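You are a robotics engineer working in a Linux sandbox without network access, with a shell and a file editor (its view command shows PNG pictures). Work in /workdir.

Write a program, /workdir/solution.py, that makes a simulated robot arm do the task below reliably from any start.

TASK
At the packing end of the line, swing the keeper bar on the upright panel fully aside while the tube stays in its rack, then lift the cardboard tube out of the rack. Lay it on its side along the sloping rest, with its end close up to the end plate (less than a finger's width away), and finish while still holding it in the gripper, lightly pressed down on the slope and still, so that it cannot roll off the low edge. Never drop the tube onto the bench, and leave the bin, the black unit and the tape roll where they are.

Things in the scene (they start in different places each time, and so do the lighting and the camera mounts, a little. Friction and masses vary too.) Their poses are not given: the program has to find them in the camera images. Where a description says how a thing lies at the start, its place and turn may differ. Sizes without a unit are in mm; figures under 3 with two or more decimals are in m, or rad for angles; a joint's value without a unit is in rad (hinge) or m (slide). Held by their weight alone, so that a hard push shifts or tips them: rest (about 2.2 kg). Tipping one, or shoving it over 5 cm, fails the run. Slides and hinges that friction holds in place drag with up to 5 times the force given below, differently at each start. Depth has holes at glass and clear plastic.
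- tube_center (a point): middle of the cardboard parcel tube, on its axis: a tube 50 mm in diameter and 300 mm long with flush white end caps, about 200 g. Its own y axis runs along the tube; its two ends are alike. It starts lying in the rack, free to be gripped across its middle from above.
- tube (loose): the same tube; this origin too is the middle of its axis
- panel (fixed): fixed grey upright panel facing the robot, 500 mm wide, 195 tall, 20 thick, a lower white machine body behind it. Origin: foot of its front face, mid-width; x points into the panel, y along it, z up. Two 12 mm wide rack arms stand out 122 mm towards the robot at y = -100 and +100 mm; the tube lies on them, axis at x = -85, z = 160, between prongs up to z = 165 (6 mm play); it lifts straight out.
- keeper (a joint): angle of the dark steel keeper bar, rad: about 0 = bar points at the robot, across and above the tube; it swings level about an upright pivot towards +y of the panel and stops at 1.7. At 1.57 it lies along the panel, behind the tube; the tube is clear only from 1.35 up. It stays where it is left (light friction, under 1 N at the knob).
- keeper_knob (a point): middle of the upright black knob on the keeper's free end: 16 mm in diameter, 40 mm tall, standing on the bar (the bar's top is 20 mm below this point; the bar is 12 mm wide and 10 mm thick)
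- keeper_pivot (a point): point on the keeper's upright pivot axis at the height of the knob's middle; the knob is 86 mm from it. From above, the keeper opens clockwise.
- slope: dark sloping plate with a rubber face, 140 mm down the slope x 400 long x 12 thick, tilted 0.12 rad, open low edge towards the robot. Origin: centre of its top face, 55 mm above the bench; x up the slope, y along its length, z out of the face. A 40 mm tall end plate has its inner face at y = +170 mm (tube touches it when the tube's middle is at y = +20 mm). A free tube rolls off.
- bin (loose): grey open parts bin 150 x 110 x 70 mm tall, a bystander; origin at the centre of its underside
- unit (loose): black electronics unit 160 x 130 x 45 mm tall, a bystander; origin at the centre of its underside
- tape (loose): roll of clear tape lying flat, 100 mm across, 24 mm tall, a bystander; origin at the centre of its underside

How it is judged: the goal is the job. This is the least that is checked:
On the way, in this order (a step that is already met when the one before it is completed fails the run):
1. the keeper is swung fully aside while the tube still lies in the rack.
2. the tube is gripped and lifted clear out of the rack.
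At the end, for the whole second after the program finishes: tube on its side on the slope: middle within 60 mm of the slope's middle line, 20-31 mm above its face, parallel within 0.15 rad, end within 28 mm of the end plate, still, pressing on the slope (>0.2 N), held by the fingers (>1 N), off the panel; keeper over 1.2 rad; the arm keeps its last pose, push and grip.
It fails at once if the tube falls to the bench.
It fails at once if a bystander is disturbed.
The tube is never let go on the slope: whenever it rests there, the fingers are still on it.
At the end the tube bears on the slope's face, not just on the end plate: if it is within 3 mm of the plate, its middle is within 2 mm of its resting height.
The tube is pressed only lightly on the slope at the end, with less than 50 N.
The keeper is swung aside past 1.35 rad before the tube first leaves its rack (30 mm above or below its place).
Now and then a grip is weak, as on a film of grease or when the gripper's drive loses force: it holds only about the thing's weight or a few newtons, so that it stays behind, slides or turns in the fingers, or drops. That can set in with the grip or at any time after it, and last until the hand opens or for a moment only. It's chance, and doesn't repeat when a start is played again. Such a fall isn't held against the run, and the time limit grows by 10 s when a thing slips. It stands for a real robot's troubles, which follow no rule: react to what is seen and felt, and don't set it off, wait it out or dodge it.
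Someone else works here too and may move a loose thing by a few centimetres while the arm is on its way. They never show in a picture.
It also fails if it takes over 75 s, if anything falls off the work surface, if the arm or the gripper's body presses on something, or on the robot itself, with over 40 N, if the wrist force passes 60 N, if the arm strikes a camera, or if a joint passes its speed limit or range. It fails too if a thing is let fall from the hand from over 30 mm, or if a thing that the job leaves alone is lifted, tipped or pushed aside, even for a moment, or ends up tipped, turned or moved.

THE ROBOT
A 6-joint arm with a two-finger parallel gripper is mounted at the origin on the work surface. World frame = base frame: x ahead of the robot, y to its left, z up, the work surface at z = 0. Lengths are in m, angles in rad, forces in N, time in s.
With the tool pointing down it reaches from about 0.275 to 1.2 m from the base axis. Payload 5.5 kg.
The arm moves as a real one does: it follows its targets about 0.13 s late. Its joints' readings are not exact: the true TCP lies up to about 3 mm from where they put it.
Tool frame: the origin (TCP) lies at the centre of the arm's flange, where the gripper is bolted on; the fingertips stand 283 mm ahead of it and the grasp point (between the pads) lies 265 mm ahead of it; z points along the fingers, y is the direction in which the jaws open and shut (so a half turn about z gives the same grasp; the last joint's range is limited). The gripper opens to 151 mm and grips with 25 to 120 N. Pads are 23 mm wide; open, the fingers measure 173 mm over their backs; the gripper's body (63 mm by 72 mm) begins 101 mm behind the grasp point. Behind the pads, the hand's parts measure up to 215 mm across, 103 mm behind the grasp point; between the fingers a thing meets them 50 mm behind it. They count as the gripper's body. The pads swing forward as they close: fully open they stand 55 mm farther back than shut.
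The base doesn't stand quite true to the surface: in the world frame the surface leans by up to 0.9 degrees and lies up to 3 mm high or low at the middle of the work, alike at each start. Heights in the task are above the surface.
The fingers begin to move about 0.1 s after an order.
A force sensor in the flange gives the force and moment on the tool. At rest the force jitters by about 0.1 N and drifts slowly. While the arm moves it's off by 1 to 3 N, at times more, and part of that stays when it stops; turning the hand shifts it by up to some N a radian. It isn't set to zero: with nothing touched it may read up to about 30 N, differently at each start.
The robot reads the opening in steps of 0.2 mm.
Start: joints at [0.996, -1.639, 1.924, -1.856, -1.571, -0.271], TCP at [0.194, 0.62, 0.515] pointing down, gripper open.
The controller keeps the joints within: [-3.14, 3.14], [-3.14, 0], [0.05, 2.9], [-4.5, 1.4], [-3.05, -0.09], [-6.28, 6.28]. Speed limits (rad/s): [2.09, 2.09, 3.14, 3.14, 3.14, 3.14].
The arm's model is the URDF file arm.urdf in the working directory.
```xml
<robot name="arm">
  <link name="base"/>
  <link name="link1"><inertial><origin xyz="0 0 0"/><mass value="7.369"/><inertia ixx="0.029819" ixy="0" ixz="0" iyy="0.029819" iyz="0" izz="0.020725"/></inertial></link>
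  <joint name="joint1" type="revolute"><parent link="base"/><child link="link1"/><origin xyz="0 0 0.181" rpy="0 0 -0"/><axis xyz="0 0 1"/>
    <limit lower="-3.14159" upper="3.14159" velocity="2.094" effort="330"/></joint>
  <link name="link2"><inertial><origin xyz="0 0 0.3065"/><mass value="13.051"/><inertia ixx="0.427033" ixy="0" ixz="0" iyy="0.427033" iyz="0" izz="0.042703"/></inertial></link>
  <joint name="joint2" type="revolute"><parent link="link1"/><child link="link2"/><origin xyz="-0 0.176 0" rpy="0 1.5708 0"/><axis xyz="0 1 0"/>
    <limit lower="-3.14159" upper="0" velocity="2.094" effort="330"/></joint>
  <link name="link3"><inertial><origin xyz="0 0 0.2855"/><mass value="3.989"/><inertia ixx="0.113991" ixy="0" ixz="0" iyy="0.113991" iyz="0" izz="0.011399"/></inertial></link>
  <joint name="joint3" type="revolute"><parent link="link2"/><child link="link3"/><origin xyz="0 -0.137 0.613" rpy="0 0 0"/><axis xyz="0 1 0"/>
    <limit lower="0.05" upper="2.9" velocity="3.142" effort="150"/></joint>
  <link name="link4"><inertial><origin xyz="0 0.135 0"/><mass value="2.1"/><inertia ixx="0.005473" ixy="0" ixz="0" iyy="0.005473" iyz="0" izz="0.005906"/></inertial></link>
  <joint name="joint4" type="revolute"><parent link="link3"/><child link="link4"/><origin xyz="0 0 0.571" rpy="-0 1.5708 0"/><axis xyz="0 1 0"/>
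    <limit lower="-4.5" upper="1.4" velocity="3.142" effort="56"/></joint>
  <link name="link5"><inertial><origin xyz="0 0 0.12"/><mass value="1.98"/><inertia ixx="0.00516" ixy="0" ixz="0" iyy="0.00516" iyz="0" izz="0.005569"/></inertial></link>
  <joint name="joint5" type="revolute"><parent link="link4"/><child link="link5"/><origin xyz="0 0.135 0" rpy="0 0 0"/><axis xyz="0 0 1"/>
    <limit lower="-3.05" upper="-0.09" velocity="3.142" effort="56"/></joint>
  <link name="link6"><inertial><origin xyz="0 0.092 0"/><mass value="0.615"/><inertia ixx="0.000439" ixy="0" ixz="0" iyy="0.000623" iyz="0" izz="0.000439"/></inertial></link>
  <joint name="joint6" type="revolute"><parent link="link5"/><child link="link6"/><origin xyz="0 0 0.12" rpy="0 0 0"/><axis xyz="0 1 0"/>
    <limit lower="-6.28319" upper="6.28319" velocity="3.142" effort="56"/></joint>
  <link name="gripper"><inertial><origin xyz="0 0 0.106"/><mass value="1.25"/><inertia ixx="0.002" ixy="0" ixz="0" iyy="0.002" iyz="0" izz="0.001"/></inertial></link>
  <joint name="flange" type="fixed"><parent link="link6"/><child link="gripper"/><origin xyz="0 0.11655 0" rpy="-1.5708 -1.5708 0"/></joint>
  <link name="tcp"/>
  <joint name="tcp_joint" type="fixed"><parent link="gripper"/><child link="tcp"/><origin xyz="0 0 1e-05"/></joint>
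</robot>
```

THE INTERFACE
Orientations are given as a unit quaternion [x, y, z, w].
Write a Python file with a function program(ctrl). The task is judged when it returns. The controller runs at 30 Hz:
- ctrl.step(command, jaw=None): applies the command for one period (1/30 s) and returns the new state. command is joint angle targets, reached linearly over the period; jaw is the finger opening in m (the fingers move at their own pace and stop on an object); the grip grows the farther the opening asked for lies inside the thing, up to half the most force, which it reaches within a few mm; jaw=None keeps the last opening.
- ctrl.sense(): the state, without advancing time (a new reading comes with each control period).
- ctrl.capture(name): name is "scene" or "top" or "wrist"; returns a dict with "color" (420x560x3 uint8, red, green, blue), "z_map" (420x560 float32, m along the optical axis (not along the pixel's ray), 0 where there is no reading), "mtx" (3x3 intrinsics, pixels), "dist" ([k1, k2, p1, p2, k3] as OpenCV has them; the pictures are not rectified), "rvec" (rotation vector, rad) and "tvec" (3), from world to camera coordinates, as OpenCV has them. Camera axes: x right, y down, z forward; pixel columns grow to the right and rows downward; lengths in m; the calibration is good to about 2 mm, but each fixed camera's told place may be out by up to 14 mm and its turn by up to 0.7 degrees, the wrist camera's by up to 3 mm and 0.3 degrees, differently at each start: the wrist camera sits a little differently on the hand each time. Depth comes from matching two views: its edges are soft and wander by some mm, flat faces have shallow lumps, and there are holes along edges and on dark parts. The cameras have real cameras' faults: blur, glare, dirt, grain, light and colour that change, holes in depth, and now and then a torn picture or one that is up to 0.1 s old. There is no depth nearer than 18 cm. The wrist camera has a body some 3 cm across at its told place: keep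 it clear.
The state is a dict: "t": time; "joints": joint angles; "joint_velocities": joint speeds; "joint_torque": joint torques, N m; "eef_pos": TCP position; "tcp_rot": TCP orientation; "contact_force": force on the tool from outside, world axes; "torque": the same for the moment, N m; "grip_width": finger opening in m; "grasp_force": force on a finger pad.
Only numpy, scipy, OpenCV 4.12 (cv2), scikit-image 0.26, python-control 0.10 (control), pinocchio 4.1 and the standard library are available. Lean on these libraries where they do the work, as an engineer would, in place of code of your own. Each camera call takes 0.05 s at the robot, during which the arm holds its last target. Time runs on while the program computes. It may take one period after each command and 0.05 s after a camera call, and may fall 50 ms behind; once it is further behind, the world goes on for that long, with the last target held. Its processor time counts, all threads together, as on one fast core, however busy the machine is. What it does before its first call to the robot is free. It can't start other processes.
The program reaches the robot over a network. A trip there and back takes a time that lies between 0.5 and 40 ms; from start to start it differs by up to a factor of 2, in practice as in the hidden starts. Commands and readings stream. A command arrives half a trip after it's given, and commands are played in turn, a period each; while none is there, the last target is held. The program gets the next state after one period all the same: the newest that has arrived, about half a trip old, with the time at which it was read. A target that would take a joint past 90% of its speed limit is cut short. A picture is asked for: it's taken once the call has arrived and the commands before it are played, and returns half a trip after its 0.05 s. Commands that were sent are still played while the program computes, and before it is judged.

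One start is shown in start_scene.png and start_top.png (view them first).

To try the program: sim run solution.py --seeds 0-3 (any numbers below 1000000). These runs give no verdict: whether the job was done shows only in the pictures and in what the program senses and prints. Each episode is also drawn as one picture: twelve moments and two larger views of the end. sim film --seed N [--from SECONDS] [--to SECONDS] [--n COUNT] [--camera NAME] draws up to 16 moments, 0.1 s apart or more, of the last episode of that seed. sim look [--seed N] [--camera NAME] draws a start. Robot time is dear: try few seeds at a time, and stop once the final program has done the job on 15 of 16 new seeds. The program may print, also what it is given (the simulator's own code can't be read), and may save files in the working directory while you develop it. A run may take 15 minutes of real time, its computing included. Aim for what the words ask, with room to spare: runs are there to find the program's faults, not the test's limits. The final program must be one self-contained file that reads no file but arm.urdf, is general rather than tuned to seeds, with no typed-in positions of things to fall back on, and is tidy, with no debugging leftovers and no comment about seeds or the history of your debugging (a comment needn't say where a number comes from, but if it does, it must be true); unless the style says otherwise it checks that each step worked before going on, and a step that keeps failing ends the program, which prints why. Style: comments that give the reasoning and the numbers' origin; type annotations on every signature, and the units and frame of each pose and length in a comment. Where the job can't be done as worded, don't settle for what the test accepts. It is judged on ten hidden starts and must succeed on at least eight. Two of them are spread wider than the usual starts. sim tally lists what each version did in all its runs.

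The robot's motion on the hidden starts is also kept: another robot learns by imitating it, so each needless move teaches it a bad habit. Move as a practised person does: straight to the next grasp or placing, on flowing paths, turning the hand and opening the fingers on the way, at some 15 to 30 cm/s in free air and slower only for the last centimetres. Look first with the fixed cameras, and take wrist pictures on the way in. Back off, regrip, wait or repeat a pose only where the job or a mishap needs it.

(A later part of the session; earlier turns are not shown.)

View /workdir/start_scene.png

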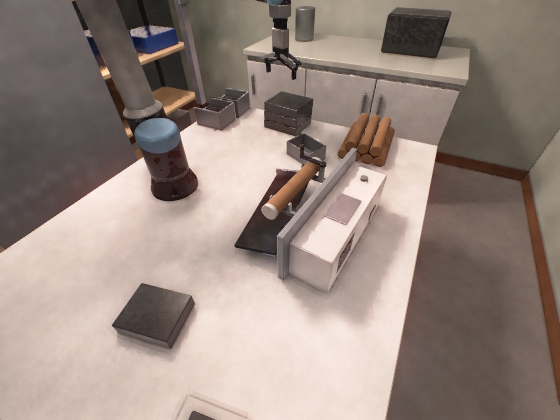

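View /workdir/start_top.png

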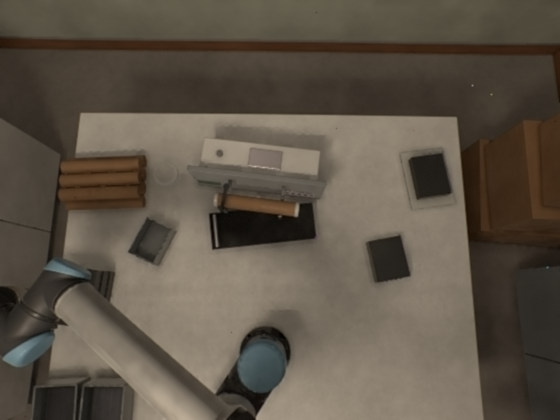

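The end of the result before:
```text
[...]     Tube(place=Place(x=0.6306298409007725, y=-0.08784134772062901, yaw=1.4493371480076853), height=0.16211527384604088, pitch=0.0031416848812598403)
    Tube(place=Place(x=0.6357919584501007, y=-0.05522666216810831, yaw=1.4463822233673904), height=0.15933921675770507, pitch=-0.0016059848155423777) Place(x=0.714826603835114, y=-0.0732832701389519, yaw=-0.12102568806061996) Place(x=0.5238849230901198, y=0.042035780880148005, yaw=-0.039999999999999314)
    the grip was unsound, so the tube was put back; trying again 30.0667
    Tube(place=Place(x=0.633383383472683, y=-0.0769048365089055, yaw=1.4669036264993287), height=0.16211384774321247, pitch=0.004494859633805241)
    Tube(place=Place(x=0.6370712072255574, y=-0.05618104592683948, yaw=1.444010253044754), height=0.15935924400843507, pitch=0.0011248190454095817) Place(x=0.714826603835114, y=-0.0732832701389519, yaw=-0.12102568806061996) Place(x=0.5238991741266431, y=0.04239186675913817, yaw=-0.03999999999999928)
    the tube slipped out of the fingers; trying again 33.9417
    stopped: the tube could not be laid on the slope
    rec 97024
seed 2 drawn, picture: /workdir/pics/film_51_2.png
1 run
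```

```bash
cd /workdir/dev; python3 show.py 70371; cp ../w.png ../x.png; python3 show.py 97024
```

View /workdir/x.png

View /workdir/w.png

View /workdir/v.png

View /workdir/pics/film_52_3.png

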